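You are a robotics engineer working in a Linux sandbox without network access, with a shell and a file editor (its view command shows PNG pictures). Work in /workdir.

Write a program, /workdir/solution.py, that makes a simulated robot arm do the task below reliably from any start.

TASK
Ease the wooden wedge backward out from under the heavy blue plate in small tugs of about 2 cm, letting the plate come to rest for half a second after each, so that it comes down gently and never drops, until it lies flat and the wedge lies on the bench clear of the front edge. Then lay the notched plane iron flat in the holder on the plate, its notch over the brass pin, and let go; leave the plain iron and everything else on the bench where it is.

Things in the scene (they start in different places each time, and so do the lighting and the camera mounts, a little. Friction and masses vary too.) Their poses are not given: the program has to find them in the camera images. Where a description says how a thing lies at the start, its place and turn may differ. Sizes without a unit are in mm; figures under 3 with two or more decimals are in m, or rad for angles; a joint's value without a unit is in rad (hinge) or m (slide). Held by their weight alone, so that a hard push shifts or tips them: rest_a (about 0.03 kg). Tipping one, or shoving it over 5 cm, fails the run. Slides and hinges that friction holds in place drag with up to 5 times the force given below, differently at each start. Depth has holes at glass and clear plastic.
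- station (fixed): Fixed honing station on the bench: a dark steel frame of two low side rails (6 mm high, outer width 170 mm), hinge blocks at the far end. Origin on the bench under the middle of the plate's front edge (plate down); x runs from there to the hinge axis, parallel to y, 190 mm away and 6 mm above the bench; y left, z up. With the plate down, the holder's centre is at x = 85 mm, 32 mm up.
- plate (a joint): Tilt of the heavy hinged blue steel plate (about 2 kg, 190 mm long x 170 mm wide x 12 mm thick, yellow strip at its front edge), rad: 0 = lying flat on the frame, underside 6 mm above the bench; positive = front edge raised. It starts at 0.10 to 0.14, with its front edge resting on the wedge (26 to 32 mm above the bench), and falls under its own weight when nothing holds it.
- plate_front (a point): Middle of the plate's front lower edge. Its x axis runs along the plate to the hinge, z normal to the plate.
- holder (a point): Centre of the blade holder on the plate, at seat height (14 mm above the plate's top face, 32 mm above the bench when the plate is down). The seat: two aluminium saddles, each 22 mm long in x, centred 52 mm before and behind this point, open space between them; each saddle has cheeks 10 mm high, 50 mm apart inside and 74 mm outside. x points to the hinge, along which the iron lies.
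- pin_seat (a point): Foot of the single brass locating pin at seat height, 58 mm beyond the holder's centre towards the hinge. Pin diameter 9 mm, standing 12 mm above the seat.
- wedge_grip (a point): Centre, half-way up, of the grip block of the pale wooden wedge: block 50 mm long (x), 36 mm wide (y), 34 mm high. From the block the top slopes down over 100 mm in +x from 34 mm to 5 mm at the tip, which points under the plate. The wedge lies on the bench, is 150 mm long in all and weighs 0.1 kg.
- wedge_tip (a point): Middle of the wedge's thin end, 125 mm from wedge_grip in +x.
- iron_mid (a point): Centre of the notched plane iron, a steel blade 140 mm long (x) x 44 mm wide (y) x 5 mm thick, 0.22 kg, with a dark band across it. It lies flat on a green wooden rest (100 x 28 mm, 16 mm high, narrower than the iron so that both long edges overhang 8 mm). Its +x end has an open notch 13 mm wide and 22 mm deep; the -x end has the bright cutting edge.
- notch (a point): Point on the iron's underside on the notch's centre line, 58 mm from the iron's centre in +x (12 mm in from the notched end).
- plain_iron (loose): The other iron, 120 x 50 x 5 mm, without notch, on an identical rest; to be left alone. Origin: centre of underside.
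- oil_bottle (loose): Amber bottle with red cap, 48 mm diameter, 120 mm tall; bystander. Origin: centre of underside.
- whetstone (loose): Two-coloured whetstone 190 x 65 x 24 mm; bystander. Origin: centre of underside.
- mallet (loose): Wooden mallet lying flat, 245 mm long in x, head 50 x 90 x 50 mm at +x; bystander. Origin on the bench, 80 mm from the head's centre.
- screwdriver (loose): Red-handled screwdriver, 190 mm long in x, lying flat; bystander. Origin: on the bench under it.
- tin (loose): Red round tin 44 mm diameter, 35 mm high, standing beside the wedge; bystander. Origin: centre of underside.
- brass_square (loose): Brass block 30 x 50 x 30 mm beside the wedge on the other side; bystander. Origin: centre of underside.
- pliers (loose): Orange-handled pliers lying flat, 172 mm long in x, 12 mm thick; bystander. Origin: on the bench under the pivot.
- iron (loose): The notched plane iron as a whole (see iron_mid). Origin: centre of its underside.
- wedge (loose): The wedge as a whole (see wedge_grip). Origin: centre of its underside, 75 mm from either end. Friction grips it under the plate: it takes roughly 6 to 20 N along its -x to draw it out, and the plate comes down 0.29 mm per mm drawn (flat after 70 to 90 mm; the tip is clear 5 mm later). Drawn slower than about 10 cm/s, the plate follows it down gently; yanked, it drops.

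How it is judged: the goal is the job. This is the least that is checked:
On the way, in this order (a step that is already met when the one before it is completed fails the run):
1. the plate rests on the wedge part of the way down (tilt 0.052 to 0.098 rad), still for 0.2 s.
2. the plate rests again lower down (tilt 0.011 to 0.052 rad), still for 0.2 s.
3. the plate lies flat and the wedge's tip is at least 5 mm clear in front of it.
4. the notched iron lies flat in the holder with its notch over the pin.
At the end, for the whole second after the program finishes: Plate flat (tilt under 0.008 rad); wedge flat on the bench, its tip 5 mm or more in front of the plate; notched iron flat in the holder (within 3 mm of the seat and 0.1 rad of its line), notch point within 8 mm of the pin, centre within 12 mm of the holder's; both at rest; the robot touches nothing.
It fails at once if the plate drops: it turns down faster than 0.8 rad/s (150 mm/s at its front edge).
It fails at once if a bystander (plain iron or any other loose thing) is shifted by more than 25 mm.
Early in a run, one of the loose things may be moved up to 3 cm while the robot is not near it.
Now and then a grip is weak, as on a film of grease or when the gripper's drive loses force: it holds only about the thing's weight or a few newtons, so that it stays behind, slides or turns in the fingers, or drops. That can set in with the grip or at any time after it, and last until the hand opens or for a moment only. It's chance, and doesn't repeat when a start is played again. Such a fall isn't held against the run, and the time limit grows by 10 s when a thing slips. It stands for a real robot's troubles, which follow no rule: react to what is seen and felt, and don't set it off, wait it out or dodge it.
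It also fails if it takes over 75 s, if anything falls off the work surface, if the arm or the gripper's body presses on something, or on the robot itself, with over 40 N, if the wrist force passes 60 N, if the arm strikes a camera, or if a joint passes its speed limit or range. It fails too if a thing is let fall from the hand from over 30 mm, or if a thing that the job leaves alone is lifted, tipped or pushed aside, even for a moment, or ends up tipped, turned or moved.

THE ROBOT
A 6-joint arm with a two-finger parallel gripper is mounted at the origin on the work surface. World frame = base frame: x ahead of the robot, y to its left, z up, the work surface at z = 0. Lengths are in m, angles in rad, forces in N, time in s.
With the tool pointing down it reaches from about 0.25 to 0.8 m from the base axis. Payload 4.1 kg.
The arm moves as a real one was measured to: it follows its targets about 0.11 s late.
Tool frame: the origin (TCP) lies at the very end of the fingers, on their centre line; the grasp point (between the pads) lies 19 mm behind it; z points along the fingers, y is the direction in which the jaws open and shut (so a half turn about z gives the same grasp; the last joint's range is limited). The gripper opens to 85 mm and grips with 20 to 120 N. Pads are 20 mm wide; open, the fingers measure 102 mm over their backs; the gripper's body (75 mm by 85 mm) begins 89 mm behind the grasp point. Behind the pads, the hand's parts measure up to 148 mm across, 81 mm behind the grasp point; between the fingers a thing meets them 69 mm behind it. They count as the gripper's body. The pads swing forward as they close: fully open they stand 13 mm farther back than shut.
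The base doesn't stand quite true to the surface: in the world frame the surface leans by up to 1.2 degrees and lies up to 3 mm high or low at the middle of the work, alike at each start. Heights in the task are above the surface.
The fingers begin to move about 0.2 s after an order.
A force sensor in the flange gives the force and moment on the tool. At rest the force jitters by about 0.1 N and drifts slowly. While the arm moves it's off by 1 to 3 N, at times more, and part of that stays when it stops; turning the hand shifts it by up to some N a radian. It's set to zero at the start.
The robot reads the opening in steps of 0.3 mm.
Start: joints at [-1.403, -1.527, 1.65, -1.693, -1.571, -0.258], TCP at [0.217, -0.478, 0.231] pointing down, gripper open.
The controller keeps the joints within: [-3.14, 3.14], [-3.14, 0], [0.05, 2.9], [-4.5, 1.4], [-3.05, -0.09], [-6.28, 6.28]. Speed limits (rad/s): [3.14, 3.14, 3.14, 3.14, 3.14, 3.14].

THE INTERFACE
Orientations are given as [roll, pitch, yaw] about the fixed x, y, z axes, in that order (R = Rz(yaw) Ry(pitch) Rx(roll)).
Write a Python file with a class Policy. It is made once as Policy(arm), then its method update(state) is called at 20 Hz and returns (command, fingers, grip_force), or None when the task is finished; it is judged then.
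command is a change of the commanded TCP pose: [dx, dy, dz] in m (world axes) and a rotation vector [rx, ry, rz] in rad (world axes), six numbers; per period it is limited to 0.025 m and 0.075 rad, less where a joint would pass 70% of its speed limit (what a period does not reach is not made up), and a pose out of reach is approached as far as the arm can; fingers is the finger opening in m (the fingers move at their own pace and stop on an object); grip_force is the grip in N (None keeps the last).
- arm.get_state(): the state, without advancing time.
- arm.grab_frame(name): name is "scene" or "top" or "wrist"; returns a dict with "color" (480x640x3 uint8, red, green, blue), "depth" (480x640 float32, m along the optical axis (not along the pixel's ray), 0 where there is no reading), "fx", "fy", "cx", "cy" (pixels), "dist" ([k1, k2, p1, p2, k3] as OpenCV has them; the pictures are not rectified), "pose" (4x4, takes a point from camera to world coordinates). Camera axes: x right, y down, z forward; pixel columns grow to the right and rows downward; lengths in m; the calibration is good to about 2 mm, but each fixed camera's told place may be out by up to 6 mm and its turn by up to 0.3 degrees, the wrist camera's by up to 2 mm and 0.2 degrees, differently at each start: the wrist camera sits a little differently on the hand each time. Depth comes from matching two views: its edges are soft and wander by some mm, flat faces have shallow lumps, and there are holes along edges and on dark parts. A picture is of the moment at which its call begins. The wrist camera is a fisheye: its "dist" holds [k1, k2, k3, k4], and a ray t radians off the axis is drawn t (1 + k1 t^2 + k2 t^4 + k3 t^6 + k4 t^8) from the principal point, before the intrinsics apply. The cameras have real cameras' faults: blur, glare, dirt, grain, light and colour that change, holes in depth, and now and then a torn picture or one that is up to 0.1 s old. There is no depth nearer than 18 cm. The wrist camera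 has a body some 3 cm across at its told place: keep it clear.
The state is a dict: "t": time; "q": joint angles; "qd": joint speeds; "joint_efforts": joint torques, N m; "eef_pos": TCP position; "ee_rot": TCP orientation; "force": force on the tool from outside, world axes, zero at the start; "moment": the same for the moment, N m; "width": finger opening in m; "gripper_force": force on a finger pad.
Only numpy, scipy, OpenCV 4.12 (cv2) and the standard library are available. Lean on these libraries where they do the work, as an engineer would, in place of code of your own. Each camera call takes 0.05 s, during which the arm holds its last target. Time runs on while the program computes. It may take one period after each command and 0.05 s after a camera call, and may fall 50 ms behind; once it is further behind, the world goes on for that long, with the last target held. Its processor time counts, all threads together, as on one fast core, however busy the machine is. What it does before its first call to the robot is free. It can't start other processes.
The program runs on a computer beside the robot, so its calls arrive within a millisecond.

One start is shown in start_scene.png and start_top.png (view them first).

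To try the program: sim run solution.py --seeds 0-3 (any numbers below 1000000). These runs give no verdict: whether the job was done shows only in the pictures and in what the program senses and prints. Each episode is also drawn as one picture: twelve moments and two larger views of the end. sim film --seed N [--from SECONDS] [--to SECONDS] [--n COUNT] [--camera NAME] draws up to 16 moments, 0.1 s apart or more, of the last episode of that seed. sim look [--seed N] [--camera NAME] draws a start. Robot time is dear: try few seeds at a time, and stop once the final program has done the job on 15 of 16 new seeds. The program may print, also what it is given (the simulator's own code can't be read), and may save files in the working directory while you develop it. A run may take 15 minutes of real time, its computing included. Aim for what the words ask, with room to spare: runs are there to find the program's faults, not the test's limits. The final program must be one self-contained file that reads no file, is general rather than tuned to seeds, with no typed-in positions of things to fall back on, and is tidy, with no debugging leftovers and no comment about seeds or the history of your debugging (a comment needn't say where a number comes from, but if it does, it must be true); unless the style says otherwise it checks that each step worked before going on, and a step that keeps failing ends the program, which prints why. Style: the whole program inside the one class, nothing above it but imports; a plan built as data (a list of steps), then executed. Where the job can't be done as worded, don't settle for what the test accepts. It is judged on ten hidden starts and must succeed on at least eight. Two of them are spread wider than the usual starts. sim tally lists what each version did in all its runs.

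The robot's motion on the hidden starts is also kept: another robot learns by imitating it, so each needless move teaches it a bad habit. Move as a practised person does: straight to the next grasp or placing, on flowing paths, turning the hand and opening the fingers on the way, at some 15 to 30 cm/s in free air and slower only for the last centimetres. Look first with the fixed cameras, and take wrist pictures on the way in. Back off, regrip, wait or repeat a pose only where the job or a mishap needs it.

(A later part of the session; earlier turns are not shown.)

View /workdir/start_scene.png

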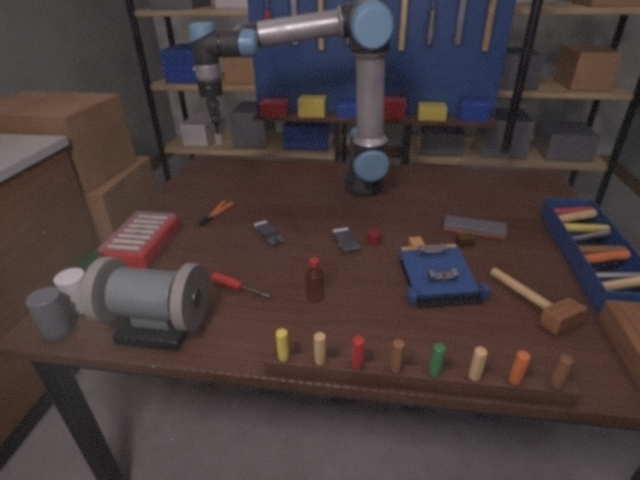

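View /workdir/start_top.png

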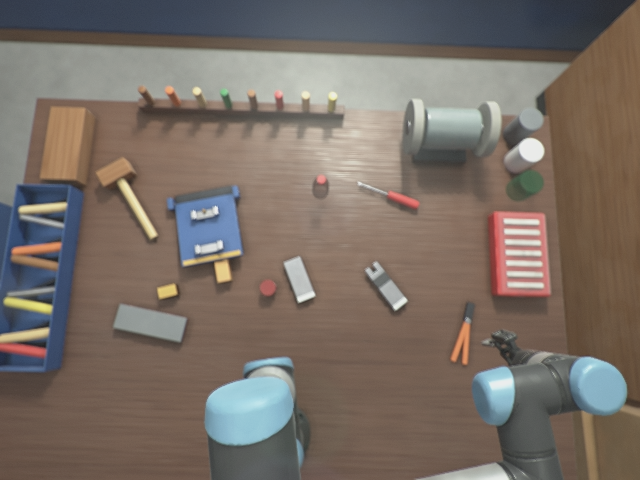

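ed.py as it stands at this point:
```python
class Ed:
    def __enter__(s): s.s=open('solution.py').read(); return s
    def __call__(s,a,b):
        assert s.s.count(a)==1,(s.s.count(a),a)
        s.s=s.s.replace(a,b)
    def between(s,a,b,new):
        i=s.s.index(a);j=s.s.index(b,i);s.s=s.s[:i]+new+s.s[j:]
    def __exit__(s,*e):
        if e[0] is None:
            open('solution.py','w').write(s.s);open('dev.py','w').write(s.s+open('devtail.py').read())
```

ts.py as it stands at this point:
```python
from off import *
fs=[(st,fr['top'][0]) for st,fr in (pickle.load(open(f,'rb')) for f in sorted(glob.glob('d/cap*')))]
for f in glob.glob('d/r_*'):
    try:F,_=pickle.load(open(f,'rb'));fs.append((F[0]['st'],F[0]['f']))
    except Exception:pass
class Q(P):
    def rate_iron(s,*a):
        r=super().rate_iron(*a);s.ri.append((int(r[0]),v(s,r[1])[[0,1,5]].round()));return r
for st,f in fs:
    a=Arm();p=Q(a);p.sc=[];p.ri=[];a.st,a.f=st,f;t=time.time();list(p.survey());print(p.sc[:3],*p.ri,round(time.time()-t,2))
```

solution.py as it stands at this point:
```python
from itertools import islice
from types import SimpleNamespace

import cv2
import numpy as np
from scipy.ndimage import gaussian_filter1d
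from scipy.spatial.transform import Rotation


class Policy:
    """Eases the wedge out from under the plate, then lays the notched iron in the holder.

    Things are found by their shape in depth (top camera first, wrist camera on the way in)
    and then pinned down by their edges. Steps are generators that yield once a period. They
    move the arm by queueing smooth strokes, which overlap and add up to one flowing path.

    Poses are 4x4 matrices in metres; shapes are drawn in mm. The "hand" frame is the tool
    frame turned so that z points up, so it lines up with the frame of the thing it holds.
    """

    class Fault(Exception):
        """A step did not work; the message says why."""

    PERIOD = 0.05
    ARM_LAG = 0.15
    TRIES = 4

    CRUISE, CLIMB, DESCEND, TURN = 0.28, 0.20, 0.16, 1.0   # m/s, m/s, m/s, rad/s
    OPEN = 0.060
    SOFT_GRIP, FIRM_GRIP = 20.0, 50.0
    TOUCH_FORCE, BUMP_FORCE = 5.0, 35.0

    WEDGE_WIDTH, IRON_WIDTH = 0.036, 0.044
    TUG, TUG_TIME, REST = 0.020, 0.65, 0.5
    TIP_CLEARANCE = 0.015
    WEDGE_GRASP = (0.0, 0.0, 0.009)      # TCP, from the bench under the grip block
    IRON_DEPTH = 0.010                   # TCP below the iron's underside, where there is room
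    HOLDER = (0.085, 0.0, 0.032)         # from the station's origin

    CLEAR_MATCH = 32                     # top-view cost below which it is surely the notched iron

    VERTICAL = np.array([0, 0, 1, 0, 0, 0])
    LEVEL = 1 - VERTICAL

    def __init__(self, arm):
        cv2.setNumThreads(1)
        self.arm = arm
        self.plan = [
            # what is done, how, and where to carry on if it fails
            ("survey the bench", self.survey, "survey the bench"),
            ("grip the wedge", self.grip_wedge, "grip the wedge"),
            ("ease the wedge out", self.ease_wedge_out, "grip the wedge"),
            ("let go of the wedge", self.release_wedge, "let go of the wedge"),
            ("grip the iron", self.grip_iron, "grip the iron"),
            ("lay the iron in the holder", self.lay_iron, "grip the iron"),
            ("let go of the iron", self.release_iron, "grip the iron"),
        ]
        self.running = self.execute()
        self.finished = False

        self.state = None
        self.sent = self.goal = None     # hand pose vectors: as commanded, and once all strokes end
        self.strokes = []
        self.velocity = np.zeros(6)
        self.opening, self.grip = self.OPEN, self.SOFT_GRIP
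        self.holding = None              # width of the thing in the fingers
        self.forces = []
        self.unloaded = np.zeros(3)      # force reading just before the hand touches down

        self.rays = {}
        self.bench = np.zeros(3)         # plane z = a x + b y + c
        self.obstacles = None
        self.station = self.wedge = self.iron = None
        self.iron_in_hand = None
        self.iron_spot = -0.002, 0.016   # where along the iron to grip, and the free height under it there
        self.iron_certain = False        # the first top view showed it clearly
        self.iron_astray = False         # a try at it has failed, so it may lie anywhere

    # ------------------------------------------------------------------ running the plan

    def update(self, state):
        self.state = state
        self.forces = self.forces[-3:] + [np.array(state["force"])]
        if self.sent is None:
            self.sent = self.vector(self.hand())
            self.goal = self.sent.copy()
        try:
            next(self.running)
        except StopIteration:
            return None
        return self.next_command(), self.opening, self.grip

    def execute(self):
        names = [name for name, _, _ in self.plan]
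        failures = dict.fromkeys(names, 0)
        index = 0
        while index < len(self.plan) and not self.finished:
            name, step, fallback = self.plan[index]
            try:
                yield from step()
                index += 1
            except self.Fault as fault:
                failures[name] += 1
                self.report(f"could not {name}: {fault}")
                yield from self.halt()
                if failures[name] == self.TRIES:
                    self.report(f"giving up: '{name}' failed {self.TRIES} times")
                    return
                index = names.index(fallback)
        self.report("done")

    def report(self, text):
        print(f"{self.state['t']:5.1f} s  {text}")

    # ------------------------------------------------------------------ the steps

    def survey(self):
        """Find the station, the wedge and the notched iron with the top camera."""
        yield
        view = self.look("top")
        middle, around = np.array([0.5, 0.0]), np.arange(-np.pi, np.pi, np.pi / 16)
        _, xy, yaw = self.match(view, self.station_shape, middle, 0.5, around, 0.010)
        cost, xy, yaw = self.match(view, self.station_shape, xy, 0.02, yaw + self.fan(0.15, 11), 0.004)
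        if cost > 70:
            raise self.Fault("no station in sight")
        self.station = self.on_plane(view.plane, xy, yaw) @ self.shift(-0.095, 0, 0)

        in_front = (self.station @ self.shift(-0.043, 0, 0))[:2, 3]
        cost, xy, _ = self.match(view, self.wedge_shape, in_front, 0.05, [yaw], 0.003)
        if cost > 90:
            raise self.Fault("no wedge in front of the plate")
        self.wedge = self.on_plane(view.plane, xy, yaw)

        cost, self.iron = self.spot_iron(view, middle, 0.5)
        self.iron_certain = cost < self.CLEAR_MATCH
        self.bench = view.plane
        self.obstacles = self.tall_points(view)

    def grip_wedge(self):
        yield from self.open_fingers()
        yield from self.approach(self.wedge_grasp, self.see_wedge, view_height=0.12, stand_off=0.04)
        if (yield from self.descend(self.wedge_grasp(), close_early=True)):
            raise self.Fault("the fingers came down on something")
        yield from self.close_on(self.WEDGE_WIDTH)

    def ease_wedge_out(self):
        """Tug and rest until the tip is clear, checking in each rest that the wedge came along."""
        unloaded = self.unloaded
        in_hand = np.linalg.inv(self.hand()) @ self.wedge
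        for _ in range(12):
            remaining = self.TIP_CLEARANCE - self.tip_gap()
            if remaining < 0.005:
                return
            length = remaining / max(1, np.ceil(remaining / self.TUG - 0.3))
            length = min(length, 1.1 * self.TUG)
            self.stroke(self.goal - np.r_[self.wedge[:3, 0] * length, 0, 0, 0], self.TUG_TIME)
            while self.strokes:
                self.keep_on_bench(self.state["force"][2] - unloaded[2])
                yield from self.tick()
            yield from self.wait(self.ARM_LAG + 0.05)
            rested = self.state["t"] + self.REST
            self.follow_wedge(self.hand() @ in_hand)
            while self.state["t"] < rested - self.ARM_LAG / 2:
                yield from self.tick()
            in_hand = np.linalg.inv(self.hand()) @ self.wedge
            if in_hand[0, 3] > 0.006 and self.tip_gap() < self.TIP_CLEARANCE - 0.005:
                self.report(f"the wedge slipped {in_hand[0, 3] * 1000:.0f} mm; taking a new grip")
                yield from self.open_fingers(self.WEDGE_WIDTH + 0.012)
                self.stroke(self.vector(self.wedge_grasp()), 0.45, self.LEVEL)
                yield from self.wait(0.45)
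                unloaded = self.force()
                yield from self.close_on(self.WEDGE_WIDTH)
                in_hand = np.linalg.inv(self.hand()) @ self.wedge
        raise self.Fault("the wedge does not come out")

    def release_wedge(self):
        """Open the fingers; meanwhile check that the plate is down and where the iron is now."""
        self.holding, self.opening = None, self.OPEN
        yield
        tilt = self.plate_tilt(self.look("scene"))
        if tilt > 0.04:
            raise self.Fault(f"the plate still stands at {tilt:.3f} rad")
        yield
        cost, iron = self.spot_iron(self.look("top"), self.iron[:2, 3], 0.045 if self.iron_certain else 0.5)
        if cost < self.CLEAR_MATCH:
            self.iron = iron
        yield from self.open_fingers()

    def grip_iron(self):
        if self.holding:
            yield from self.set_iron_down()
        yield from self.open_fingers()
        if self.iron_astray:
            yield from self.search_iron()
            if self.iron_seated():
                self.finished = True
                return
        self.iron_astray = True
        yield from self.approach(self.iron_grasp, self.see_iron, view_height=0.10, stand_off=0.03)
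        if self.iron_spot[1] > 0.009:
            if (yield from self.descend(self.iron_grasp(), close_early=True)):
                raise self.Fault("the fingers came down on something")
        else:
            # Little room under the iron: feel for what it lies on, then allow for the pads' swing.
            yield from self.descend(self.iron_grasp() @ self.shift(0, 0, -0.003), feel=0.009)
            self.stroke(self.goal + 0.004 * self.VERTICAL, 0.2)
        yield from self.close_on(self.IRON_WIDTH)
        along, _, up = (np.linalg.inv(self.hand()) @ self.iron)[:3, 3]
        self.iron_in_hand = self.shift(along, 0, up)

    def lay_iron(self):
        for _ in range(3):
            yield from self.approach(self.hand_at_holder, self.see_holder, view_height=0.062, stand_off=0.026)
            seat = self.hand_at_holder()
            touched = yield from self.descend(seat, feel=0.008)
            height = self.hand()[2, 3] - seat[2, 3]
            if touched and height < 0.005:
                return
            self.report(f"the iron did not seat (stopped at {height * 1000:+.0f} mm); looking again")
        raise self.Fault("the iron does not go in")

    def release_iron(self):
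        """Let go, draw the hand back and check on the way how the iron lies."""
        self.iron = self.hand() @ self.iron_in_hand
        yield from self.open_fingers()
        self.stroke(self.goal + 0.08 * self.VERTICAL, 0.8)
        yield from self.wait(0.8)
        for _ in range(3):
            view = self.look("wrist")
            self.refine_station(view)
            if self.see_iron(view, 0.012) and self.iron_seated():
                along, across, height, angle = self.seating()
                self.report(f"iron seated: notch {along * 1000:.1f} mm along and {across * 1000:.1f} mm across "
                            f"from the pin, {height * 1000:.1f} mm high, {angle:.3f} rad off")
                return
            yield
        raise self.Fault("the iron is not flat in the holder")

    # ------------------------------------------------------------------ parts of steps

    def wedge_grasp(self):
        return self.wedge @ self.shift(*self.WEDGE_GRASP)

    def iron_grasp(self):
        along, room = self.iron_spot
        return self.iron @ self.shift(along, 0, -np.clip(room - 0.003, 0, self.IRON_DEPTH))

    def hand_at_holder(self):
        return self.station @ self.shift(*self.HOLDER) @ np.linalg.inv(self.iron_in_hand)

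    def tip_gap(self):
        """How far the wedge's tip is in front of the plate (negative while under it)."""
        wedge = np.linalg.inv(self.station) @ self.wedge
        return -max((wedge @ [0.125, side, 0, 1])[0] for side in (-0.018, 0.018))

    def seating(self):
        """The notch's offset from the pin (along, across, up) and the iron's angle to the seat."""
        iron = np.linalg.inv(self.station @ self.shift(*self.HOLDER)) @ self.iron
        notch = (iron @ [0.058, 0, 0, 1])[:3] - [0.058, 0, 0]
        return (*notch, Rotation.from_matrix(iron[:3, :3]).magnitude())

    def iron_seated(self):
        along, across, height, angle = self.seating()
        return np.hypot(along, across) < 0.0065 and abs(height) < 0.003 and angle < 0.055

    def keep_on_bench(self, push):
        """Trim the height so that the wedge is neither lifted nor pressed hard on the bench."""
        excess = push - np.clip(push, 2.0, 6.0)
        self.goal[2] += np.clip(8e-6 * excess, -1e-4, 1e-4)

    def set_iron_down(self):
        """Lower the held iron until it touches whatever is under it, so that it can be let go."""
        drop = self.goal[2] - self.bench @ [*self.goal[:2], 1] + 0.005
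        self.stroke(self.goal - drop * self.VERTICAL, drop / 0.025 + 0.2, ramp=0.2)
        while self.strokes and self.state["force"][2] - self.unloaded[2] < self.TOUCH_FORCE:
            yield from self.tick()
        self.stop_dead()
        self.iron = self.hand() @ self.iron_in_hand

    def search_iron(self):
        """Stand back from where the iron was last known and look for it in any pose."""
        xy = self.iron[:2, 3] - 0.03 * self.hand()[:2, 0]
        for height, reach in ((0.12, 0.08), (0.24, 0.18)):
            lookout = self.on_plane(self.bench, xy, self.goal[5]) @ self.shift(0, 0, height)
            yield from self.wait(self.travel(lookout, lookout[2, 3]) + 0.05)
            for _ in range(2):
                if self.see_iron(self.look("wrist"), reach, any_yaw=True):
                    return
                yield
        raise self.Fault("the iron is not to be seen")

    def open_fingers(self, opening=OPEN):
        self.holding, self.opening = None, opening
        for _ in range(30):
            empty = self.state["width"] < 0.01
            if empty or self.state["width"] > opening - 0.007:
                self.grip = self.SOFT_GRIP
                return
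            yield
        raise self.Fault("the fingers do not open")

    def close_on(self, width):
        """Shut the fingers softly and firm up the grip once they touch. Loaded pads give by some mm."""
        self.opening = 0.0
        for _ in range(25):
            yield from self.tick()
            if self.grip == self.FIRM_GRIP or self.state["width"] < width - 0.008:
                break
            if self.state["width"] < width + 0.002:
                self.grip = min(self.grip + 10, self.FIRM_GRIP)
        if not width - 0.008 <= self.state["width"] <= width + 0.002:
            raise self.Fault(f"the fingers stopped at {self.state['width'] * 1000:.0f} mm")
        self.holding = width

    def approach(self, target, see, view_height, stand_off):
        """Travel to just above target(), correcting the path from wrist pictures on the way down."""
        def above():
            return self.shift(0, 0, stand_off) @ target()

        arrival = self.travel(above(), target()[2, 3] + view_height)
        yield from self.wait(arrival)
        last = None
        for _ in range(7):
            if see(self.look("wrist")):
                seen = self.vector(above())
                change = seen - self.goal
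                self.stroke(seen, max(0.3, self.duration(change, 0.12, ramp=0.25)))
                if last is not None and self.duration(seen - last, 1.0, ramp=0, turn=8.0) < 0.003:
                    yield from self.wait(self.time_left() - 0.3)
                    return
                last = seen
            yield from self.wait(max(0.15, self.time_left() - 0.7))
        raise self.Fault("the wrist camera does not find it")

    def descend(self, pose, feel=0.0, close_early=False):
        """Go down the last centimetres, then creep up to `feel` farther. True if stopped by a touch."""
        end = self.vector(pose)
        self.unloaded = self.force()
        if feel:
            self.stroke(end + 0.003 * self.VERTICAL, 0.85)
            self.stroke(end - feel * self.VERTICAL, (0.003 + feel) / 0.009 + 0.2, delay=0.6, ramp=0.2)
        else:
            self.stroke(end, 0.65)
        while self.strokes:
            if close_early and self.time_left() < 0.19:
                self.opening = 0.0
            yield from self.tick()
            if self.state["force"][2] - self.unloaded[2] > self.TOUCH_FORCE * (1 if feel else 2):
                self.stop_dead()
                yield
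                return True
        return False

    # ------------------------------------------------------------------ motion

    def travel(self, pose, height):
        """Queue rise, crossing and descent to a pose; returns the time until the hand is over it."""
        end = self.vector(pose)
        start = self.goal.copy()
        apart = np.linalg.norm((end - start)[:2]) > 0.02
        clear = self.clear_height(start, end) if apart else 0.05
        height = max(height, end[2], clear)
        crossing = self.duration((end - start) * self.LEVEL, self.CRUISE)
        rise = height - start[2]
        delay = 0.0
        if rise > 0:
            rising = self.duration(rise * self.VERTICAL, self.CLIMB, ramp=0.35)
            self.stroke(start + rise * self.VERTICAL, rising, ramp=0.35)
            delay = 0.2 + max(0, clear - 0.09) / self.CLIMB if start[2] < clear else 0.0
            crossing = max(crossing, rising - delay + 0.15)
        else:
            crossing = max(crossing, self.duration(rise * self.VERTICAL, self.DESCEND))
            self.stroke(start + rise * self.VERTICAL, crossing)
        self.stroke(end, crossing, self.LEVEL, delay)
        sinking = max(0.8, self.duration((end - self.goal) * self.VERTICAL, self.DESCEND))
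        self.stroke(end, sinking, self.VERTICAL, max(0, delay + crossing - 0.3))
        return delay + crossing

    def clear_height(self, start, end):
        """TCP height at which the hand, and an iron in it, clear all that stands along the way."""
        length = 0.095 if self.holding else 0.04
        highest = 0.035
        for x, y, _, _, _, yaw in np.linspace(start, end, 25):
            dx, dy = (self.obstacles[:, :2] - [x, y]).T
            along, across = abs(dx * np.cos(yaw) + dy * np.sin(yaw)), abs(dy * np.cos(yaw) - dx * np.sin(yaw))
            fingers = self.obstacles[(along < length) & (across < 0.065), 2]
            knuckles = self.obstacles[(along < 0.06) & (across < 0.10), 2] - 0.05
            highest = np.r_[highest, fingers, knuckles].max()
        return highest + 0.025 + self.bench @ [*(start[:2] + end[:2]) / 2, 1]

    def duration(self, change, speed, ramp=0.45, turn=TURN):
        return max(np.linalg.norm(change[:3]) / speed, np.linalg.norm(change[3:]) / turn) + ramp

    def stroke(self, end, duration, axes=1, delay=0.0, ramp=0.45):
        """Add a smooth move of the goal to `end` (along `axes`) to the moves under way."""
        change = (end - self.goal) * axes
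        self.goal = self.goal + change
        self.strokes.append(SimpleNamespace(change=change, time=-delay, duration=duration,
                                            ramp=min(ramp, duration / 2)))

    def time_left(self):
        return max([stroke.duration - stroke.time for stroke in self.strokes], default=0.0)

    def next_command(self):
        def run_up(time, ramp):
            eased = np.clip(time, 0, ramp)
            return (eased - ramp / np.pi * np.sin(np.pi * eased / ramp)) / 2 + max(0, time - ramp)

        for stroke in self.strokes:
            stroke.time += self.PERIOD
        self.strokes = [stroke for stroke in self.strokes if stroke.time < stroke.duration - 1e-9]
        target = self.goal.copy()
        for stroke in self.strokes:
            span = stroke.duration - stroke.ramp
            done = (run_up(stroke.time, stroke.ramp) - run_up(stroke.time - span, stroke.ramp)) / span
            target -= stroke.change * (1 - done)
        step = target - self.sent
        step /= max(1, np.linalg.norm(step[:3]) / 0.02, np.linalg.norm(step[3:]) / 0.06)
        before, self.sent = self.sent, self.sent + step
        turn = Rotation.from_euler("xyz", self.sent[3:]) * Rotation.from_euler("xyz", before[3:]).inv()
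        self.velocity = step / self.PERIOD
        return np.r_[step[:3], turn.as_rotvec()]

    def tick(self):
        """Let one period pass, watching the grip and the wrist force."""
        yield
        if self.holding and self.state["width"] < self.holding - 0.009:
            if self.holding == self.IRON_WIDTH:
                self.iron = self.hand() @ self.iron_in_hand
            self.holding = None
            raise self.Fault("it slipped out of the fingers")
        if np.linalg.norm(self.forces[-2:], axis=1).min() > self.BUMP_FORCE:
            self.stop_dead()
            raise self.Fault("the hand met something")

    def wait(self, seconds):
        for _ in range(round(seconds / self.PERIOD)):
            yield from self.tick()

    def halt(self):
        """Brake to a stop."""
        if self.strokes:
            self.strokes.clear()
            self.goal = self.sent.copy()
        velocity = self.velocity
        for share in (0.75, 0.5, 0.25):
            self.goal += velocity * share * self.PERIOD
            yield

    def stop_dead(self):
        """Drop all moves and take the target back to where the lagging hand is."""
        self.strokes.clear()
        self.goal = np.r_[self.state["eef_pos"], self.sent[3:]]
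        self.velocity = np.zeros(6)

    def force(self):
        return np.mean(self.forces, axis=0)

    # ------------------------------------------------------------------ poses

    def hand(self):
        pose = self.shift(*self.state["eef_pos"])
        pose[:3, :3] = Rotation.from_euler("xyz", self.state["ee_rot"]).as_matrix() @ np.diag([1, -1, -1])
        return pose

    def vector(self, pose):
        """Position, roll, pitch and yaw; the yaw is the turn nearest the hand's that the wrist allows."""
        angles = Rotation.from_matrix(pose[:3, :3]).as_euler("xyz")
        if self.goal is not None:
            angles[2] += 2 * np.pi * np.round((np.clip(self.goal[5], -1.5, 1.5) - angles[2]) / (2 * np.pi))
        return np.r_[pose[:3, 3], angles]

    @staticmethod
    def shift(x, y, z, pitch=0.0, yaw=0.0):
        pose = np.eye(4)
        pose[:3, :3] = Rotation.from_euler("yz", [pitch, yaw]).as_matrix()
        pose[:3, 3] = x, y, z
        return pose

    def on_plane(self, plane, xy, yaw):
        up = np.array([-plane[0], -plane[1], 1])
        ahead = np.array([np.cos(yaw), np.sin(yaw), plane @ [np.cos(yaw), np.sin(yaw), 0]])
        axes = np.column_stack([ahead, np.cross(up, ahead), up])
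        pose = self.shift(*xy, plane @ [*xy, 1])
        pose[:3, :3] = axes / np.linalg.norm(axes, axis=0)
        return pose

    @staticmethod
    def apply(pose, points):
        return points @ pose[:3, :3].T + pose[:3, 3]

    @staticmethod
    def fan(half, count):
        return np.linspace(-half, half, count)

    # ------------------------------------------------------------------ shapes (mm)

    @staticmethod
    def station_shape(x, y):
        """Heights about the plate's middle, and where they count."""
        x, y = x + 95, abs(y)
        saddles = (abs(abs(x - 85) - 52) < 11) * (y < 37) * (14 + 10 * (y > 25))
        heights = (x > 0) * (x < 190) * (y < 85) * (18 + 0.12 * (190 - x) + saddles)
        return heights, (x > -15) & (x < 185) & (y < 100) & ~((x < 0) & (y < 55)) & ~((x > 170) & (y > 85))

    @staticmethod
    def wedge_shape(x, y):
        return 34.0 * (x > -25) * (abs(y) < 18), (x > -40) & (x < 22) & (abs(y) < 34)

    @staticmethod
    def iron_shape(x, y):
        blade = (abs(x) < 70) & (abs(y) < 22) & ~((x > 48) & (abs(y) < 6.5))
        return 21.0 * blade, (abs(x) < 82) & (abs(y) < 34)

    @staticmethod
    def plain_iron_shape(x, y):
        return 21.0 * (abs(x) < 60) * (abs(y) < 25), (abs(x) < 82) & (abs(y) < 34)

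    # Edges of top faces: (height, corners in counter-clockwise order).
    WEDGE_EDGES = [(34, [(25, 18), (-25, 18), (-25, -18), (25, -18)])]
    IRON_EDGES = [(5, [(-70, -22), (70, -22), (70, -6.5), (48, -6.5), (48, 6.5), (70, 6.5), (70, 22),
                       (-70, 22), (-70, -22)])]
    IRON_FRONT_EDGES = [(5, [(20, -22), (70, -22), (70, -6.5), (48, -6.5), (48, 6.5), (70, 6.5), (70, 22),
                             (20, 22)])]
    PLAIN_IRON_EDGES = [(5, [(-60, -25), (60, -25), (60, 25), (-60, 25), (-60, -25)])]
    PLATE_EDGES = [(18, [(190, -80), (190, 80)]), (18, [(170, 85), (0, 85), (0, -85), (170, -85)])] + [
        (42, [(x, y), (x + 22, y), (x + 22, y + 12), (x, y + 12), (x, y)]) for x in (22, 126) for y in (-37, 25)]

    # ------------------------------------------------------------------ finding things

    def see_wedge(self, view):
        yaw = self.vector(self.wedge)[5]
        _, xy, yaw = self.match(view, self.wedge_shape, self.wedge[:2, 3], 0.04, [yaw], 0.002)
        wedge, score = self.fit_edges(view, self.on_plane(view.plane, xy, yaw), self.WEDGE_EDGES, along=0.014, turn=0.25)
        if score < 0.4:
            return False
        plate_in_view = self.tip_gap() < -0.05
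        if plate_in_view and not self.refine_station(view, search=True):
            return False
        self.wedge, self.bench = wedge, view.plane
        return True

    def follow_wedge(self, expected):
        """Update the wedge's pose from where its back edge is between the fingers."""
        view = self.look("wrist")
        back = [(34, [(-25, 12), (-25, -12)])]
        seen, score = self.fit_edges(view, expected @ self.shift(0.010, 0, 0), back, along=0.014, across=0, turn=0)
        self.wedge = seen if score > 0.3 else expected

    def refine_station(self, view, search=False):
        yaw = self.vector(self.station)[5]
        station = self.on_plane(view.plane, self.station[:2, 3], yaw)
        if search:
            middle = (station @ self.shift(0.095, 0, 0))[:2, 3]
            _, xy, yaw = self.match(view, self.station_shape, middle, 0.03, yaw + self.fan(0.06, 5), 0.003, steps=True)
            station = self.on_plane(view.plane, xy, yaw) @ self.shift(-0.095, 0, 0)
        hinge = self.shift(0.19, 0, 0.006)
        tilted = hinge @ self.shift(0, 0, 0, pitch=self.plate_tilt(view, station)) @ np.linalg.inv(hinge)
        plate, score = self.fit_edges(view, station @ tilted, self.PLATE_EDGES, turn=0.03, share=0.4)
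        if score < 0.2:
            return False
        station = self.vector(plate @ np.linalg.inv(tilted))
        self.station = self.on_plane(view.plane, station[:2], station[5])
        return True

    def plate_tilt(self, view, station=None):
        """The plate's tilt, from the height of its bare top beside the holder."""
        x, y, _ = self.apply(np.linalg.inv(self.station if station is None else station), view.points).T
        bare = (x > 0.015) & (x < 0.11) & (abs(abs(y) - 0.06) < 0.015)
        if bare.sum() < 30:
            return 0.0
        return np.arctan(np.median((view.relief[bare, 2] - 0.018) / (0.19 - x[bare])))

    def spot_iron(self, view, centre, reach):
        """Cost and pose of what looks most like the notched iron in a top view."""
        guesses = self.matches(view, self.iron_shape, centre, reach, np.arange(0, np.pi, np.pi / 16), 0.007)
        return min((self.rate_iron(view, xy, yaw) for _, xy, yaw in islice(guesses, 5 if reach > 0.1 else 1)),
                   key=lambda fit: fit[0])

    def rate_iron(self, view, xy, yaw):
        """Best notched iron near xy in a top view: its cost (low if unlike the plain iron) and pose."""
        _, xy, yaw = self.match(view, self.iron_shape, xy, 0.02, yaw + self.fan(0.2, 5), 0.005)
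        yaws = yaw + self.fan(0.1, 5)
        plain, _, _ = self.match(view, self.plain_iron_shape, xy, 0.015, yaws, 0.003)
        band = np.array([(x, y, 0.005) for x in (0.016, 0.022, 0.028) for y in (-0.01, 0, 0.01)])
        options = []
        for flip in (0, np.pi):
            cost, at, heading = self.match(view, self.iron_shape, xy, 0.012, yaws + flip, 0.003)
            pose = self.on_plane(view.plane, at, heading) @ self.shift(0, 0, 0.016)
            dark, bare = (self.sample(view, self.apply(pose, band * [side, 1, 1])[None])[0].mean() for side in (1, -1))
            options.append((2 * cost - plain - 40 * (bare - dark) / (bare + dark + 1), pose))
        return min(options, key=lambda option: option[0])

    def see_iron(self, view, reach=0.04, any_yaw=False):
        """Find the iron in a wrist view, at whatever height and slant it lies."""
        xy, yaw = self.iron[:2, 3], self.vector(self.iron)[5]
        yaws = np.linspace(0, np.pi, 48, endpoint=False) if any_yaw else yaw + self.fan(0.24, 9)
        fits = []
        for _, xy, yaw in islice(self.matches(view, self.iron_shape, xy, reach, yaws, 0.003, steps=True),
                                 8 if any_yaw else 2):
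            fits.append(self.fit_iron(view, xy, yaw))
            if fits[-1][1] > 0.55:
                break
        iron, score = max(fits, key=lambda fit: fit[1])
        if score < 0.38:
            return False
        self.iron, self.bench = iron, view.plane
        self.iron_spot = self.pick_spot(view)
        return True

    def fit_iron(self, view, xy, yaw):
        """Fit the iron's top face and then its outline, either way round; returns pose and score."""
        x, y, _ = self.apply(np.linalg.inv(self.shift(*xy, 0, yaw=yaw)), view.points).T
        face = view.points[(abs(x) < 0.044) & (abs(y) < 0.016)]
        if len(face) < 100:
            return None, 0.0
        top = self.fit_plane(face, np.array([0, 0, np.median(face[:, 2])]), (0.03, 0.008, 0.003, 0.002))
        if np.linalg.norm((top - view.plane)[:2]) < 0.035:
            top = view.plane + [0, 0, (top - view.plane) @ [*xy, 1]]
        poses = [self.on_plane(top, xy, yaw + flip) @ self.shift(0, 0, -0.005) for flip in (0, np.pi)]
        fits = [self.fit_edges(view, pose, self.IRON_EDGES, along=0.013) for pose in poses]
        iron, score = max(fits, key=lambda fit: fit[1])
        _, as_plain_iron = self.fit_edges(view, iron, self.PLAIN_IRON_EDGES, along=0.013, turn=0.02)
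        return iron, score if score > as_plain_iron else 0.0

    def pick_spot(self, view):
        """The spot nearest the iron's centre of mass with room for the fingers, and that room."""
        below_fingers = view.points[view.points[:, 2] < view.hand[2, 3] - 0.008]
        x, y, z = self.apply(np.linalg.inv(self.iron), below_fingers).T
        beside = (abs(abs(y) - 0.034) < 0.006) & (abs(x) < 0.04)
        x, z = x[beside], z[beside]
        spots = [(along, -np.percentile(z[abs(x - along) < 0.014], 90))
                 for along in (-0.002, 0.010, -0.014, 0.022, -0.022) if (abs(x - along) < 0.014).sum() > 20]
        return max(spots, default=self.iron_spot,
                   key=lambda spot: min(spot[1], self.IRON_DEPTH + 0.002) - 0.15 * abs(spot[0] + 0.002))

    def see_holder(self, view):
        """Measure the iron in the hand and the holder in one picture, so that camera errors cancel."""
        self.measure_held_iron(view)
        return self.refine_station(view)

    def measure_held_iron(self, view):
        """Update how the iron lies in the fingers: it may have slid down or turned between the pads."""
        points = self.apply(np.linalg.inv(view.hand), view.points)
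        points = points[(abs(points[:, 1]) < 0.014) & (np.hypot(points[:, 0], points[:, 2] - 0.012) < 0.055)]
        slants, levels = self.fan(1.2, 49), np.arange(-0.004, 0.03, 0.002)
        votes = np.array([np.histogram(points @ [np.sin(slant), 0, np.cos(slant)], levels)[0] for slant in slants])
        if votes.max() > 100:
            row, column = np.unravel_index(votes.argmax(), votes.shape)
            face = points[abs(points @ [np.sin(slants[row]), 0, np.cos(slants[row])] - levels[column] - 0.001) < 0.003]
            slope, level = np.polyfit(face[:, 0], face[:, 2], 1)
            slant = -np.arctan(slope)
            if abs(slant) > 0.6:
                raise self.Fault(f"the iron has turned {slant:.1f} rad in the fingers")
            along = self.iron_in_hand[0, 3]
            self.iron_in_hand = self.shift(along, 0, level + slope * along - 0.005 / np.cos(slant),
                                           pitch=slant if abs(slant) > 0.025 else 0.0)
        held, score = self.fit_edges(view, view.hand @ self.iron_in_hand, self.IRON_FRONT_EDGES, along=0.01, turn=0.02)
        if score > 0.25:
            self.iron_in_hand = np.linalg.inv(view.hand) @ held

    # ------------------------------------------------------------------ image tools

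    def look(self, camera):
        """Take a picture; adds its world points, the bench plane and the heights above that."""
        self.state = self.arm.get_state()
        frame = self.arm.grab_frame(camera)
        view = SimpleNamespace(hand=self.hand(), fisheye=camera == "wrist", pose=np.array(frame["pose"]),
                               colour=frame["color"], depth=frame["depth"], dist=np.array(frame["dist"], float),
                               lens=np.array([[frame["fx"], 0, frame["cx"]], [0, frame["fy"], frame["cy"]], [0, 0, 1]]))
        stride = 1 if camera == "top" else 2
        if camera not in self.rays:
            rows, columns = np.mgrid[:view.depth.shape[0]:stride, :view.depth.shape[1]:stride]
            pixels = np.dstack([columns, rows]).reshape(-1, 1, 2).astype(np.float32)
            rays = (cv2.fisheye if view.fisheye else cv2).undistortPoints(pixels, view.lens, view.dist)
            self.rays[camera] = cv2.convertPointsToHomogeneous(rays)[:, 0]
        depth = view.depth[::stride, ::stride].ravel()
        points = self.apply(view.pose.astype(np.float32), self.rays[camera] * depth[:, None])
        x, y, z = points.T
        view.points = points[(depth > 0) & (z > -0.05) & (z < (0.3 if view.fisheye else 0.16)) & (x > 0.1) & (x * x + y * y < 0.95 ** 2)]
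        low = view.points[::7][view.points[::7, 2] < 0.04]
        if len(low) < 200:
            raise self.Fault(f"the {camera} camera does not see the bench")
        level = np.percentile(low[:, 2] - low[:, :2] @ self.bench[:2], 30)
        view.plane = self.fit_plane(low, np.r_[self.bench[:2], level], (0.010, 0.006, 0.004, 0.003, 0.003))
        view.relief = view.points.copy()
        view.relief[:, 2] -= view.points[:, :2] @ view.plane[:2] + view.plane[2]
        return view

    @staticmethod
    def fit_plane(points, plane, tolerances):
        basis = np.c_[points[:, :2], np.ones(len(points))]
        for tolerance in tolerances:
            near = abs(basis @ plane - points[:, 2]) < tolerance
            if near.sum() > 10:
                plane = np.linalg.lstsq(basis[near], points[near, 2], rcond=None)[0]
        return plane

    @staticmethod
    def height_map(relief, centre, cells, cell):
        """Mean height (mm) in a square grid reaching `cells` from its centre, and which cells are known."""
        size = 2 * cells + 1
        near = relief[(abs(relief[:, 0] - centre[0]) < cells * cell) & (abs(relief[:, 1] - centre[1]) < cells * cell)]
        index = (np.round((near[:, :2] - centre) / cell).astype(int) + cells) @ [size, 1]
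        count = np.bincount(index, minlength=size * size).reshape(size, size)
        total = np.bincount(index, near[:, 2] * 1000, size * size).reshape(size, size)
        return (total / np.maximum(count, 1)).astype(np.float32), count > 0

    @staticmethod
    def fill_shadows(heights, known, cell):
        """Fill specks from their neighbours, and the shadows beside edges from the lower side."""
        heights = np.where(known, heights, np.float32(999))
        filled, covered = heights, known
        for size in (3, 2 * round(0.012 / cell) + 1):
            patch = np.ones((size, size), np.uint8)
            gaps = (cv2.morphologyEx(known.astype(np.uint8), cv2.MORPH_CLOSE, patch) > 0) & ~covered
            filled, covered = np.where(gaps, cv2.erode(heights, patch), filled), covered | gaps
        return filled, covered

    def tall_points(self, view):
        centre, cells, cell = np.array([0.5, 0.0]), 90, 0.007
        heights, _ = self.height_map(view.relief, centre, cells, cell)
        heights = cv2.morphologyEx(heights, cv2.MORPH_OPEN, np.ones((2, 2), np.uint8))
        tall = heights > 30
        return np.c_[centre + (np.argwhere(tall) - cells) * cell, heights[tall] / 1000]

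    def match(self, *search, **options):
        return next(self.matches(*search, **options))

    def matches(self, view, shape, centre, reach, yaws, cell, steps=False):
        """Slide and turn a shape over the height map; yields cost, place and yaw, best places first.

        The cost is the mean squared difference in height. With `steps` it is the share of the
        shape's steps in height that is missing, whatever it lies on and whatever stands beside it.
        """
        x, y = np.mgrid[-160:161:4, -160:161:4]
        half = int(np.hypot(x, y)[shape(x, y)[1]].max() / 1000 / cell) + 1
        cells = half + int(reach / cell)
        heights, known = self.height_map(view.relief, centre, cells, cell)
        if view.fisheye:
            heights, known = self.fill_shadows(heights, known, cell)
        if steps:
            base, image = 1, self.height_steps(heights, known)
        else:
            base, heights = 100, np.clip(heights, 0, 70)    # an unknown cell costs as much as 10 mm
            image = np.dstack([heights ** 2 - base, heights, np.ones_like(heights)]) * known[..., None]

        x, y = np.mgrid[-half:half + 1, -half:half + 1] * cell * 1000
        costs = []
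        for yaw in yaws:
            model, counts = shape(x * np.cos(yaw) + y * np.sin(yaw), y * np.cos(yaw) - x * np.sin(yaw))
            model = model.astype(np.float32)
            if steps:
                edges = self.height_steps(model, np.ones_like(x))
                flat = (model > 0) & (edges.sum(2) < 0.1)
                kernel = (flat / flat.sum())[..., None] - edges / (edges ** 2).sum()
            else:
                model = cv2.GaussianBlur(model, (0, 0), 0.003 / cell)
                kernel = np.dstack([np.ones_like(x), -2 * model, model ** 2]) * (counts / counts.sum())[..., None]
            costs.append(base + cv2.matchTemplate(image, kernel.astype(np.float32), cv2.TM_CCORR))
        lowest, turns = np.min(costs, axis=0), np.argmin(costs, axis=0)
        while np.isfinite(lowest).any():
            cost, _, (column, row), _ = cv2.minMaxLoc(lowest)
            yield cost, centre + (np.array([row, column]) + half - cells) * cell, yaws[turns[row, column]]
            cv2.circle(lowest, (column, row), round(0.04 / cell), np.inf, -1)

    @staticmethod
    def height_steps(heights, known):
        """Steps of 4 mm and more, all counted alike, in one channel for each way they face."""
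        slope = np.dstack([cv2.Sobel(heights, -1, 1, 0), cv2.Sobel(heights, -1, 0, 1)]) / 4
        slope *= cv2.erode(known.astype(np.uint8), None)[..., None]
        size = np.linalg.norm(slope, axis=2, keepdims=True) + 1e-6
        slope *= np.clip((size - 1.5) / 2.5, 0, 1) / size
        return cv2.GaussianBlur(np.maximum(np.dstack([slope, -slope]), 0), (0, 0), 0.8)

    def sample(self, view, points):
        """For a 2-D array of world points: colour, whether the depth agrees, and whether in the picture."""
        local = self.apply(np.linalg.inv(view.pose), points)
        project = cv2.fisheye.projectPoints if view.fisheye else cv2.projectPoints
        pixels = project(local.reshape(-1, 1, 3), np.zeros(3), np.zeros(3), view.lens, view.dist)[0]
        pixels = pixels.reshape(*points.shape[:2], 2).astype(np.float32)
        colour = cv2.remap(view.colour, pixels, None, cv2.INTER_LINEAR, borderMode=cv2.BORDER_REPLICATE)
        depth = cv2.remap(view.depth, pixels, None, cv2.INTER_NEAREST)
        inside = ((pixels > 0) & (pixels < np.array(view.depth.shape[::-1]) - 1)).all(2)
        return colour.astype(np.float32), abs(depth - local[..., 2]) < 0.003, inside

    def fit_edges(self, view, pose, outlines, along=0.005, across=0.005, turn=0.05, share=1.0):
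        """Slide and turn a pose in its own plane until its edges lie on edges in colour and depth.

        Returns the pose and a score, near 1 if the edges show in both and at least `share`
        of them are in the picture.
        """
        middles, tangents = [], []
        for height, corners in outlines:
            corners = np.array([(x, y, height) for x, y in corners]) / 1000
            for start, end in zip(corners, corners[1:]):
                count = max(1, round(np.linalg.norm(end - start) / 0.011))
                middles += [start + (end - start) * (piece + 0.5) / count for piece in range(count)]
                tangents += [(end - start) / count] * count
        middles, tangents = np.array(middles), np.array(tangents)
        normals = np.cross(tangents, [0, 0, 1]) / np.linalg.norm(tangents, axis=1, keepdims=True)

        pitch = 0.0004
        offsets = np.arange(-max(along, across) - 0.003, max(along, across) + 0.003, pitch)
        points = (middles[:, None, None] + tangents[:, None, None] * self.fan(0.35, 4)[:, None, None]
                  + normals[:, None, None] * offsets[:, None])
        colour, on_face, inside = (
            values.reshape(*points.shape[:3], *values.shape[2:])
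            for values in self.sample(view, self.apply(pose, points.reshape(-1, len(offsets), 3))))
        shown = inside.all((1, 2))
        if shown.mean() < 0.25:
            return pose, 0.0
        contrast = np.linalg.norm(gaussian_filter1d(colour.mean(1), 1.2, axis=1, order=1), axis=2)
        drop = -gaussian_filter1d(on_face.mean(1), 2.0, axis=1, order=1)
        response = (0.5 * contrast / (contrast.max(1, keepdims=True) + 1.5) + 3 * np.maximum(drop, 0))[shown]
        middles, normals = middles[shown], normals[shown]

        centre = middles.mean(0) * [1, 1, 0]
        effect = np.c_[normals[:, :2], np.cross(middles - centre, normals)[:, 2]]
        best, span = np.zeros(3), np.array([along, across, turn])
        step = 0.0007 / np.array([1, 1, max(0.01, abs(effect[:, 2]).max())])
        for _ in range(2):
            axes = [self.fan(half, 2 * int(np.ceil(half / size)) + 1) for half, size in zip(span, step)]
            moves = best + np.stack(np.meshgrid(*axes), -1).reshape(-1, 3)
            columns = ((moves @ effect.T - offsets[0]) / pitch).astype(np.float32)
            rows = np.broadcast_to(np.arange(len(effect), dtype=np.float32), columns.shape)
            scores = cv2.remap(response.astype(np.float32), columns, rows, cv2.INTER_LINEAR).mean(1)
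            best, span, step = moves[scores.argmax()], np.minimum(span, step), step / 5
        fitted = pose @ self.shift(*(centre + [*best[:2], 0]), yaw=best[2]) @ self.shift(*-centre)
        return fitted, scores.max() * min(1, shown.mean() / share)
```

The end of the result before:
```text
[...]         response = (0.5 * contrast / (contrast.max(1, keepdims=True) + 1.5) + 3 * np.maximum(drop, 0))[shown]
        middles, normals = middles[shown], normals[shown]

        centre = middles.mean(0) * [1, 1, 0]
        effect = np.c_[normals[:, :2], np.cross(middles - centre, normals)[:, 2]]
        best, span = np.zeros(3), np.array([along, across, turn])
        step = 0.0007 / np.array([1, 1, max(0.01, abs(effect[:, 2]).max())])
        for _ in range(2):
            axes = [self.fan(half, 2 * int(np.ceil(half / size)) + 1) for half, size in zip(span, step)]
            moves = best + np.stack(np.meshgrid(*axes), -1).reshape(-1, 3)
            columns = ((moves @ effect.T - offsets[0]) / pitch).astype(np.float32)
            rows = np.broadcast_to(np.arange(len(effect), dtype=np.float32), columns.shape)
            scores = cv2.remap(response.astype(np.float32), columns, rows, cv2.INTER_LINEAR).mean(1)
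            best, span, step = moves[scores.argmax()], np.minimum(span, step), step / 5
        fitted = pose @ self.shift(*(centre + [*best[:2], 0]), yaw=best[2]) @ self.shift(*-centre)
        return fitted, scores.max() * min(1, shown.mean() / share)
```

```bash
cd /workdir; python3 - <<'E'
from ed import Ed
with Ed() as r:
    r.between("        _, xy, yaw = self.match(view, self.station_shape, middle","        if cost > 70",'''        guesses = islice(self.matches(view, self.station_shape, middle, 0.5, around, 0.010), 3)
        cost, xy, yaw = min((self.match(view, self.station_shape, xy, 0.02, yaw + flip + self.fan(0.12, 7), 0.005)
                             for _, xy, yaw in guesses for flip in (0, np.pi)), key=lambda fit: fit[0])
''')
    r('''        view.points = points[(depth > 0) & (z > -0.05) & (z < (0.3 if view.fisheye else 0.16)) & (x > 0.1) & (x * x + y * y < 0.95 ** 2)]
''','''        ceiling = 0.3 if view.fisheye else 0.16    # keeps the arm out of the fixed cameras' points
        view.points = points[(depth > 0) & (z > -0.05) & (z < ceiling) & (x > 0.1) & (np.hypot(x, y) < 0.95)]
''')
    r('''        view = SimpleNamespace(hand=self.hand(), fisheye=camera == "wrist", pose=np.array(frame["pose"]),
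                               colour=frame["color"], depth=frame["depth"], dist=np.array(frame["dist"], float),
                               lens=np.array([[frame["fx"], 0, frame["cx"]], [0, frame["fy"], frame["cy"]], [0, 0, 1]]))
''','''        lens = np.array([[frame["fx"], 0, frame["cx"]], [0, frame["fy"], frame["cy"]], [0, 0, 1]])
        view = SimpleNamespace(hand=self.hand(), fisheye=camera == "wrist", pose=np.array(frame["pose"]), lens=lens,
                               dist=np.array(frame["dist"], float), colour=frame["color"], depth=frame["depth"])
''')
E
sed -i 's/print(p.sc\[:3\],\*p.ri,/print(p.sc[:7],v(p,p.station)[[0,1,5]],/' ts.py; python3 ts.py | cut -c1-200
cat dev.py - > tA.py <<'E'
    def iron_grasp(s): return super().iron_grasp()@s.shift(0,0,0,pitch=.3)
    def release_wedge(s):
        yield from super().release_wedge(); s.iron=s.iron@s.shift(.02,.02,0,yaw=np.pi)
E
cat dev.py - > tB.py <<'E'
    n=0
    def iron_grasp(s): return super().iron_grasp()@s.shift(0,0,0,pitch=-.2)
    def descend(s,pose,**k):
        if s.holding and s.n==0:
            s.n=1;s.stroke(s.vector(s.shift(0,0,.026)@pose@s.shift(0,.005,0)),.3);pose=pose@s.shift(0,.005,0)
        return (yield from super().descend(pose,**k))
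E
sim run tA.py --seeds 11; sim run tB.py --seeds 12; sed -n 225,400p solution.py
```

```text
[27, 133, 94, 94, 94, 94, 31] [473.8 220.2 432.7] 0.33
[26, 145, 94, 94, 94, 94, 32] [486.2  40.2 156.3] 0.33
[25, 138, 94, 95, 94, 94, 34] [535.5  61.1 669. ] 0.33
[24, 153, 94, 94, 94, 94, 32] [550.7  43.6 120. ] 0.33
[25, 136, 94, 94, 94, 94, 35] [561.2 130.2 156.3] 0.36
[21, 134, 94, 94, 94, 94, 35] [497.7 132.8 236.3] 0.33
[22, 137, 94, 94, 94, 94, 36] [544.6 130.8 312.7] 0.34
[24, 136, 94, 94, 94, 94, 40] [561.2 130.2 156.3] 0.37
[32, 125, 94, 94, 94, 94, 25] [478.8 220.2 432.7] 0.36
[27, 163, 94, 94, 94, 94, 35] [550.3  42.4  80. ] 0.35
[21, 130, 94, 94, 94, 94, 32] [497.7 132.8 236.3] 0.37
[27, 147, 94, 94, 94, 94, 28] [490.7  39.  116.3] 0.34
[30, 144, 94, 94, 94, 94, 30] [507.7 137.8 236.3] 0.34
[18, 133, 94, 94, 94, 94, 27] [459.  140.4 549. ] 0.35
[25, 153, 94, 94, 94, 94, 27] [479.   30.4 549. ] 0.36
[20, 135, 94, 94, 94, 94, 29] [533.2  64.1 629. ] 0.35
[28, 145, 94, 94, 94, 94, 32] [526.8 196.5 196.3] 0.36
seed 11: ran (29.82 s, 0.37 s of it while the program computed)
  peaks (forces smoothed over 0.04 s; joint_speed as a share of its limit): {'wrist_N': 18.74, 'joint_speed': 0.38}
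  printed:
     20.3 s  could not lay the iron in the holder: it slipped out of the fingers
     28.4 s  iron seated: notch -0.3 mm along and -0.4 mm across from the pin, 0.2 mm high, 0.008 rad off
     28.4 s  done
    d/r_1316.pkl
seed 11 drawn, picture: /workdir/pics/film_23_11.png
1 run
seed 12: ran (26.24 s, 0.19 s of it while the program computed)
  peaks (forces smoothed over 0.04 s; joint_speed as a share of its limit): {'wrist_N': 31.96, 'joint_speed': 0.42}
  printed:
      6.3 s  the wedge slipped 19 mm; taking a new grip
     21.5 s  the iron did not seat (stopped at +10 mm); looking again
     24.9 s  iron seated: notch 0.3 mm along and -0.3 mm across from the pin, 0.1 mm high, 0.000 rad off
     24.9 s  done
    d/r_9605.pkl
seed 12 drawn, picture: /workdir/pics/film_24_12.png
1 run
        self.iron = self.hand() @ self.iron_in_hand
        yield from self.open_fingers()
        self.stroke(self.goal + 0.08 * self.VERTICAL, 0.8)
        yield from self.wait(0.8)
        for _ in range(3):
            view = self.look("wrist")
            self.refine_station(view)
            if self.see_iron(view, 0.012) and self.iron_seated():
                along, across, height, angle = self.seating()
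                self.report(f"iron seated: notch {along * 1000:.1f} mm along and {across * 1000:.1f} mm across "
                            f"from the pin, {height * 1000:.1f} mm high, {angle:.3f} rad off")
                return
            yield
        raise self.Fault("the iron is not flat in the holder")

    # ------------------------------------------------------------------ parts of steps

    def wedge_grasp(self):
        return self.wedge @ self.shift(*self.WEDGE_GRASP)

    def iron_grasp(self):
        along, room = self.iron_spot
        return self.iron @ self.shift(along, 0, -np.clip(room - 0.003, 0, self.IRON_DEPTH))

    def hand_at_holder(self):
        return self.station @ self.shift(*self.HOLDER) @ np.linalg.inv(self.iron_in_hand)

    def tip_gap(self):
        """How far the wedge's tip is in front of the plate (negative while under it)."""
        wedge = np.linalg.inv(self.station) @ self.wedge
        return -max((wedge @ [0.125, side, 0, 1])[0] for side in (-0.018, 0.018))

    def seating(self):
        """The notch's offset from the pin (along, across, up) and the iron's angle to the seat."""
        iron = np.linalg.inv(self.station @ self.shift(*self.HOLDER)) @ self.iron
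        notch = (iron @ [0.058, 0, 0, 1])[:3] - [0.058, 0, 0]
        return (*notch, Rotation.from_matrix(iron[:3, :3]).magnitude())

    def iron_seated(self):
        along, across, height, angle = self.seating()
        return np.hypot(along, across) < 0.0065 and abs(height) < 0.003 and angle < 0.055

    def keep_on_bench(self, push):
        """Trim the height so that the wedge is neither lifted nor pressed hard on the bench."""
        excess = push - np.clip(push, 2.0, 6.0)
        self.goal[2] += np.clip(8e-6 * excess, -1e-4, 1e-4)

    def set_iron_down(self):
        """Lower the held iron until it touches whatever is under it, so that it can be let go."""
        drop = self.goal[2] - self.bench @ [*self.goal[:2], 1] + 0.005
        self.stroke(self.goal - drop * self.VERTICAL, drop / 0.025 + 0.2, ramp=0.2)
        while self.strokes and self.state["force"][2] - self.unloaded[2] < self.TOUCH_FORCE:
            yield from self.tick()
        self.stop_dead()
        self.iron = self.hand() @ self.iron_in_hand

    def search_iron(self):
        """Stand back from where the iron was last known and look for it in any pose."""
        xy = self.iron[:2, 3] - 0.03 * self.hand()[:2, 0]
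        for height, reach in ((0.12, 0.08), (0.24, 0.18)):
            lookout = self.on_plane(self.bench, xy, self.goal[5]) @ self.shift(0, 0, height)
            yield from self.wait(self.travel(lookout, lookout[2, 3]) + 0.05)
            for _ in range(2):
                if self.see_iron(self.look("wrist"), reach, any_yaw=True):
                    return
                yield
        raise self.Fault("the iron is not to be seen")

    def open_fingers(self, opening=OPEN):
        self.holding, self.opening = None, opening
        for _ in range(30):
            empty = self.state["width"] < 0.01
            if empty or self.state["width"] > opening - 0.007:
                self.grip = self.SOFT_GRIP
                return
            yield
        raise self.Fault("the fingers do not open")

    def close_on(self, width):
        """Shut the fingers softly and firm up the grip once they touch. Loaded pads give by some mm."""
        self.opening = 0.0
        for _ in range(25):
            yield from self.tick()
            if self.grip == self.FIRM_GRIP or self.state["width"] < width - 0.008:
                break
            if self.state["width"] < width + 0.002:
                self.grip = min(self.grip + 10, self.FIRM_GRIP)
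        if not width - 0.008 <= self.state["width"] <= width + 0.002:
            raise self.Fault(f"the fingers stopped at {self.state['width'] * 1000:.0f} mm")
        self.holding = width

    def approach(self, target, see, view_height, stand_off):
        """Travel to just above target(), correcting the path from wrist pictures on the way down."""
        def above():
            return self.shift(0, 0, stand_off) @ target()

        arrival = self.travel(above(), target()[2, 3] + view_height)
        yield from self.wait(arrival)
        last = None
        for _ in range(7):
            if see(self.look("wrist")):
                seen = self.vector(above())
                change = seen - self.goal
                self.stroke(seen, max(0.3, self.duration(change, 0.12, ramp=0.25)))
                if last is not None and self.duration(seen - last, 1.0, ramp=0, turn=8.0) < 0.003:
                    yield from self.wait(self.time_left() - 0.3)
                    return
                last = seen
            yield from self.wait(max(0.15, self.time_left() - 0.7))
        raise self.Fault("the wrist camera does not find it")

    def descend(self, pose, feel=0.0, close_early=False):
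        """Go down the last centimetres, then creep up to `feel` farther. True if stopped by a touch."""
        end = self.vector(pose)
        self.unloaded = self.force()
        if feel:
            self.stroke(end + 0.003 * self.VERTICAL, 0.85)
            self.stroke(end - feel * self.VERTICAL, (0.003 + feel) / 0.009 + 0.2, delay=0.6, ramp=0.2)
        else:
            self.stroke(end, 0.65)
        while self.strokes:
            if close_early and self.time_left() < 0.19:
                self.opening = 0.0
            yield from self.tick()
            if self.state["force"][2] - self.unloaded[2] > self.TOUCH_FORCE * (1 if feel else 2):
                self.stop_dead()
                yield
                return True
        return False

    # ------------------------------------------------------------------ motion

    def travel(self, pose, height):
        """Queue rise, crossing and descent to a pose; returns the time until the hand is over it."""
        end = self.vector(pose)
        start = self.goal.copy()
        apart = np.linalg.norm((end - start)[:2]) > 0.02
        clear = self.clear_height(start, end) if apart else 0.05
        height = max(height, end[2], clear)
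        crossing = self.duration((end - start) * self.LEVEL, self.CRUISE)
        rise = height - start[2]
        delay = 0.0
        if rise > 0:
            rising = self.duration(rise * self.VERTICAL, self.CLIMB, ramp=0.35)
            self.stroke(start + rise * self.VERTICAL, rising, ramp=0.35)
            delay = 0.2 + max(0, clear - 0.09) / self.CLIMB if start[2] < clear else 0.0
            crossing = max(crossing, rising - delay + 0.15)
        else:
            crossing = max(crossing, self.duration(rise * self.VERTICAL, self.DESCEND))
            self.stroke(start + rise * self.VERTICAL, crossing)
        self.stroke(end, crossing, self.LEVEL, delay)
        sinking = max(0.8, self.duration((end - self.goal) * self.VERTICAL, self.DESCEND))
        self.stroke(end, sinking, self.VERTICAL, max(0, delay + crossing - 0.3))
        return delay + crossing

    def clear_height(self, start, end):
        """TCP height at which the hand, and an iron in it, clear all that stands along the way."""
        length = 0.095 if self.holding else 0.04
        highest = 0.035
        for x, y, _, _, _, yaw in np.linspace(start, end, 25):
            dx, dy = (self.obstacles[:, :2] - [x, y]).T
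            along, across = abs(dx * np.cos(yaw) + dy * np.sin(yaw)), abs(dy * np.cos(yaw) - dx * np.sin(yaw))
            fingers = self.obstacles[(along < length) & (across < 0.065), 2]
            knuckles = self.obstacles[(along < 0.06) & (across < 0.10), 2] - 0.05
            highest = np.r_[highest, fingers, knuckles].max()
        return highest + 0.025 + self.bench @ [*(start[:2] + end[:2]) / 2, 1]

    def duration(self, change, speed, ramp=0.45, turn=TURN):
        return max(np.linalg.norm(change[:3]) / speed, np.linalg.norm(change[3:]) / turn) + ramp

    def stroke(self, end, duration, axes=1, delay=0.0, ramp=0.45):
        """Add a smooth move of the goal to `end` (along `axes`) to the moves under way."""
        change = (end - self.goal) * axes
        self.goal = self.goal + change
        self.strokes.append(SimpleNamespace(change=change, time=-delay, duration=duration,
                                            ramp=min(ramp, duration / 2)))
```

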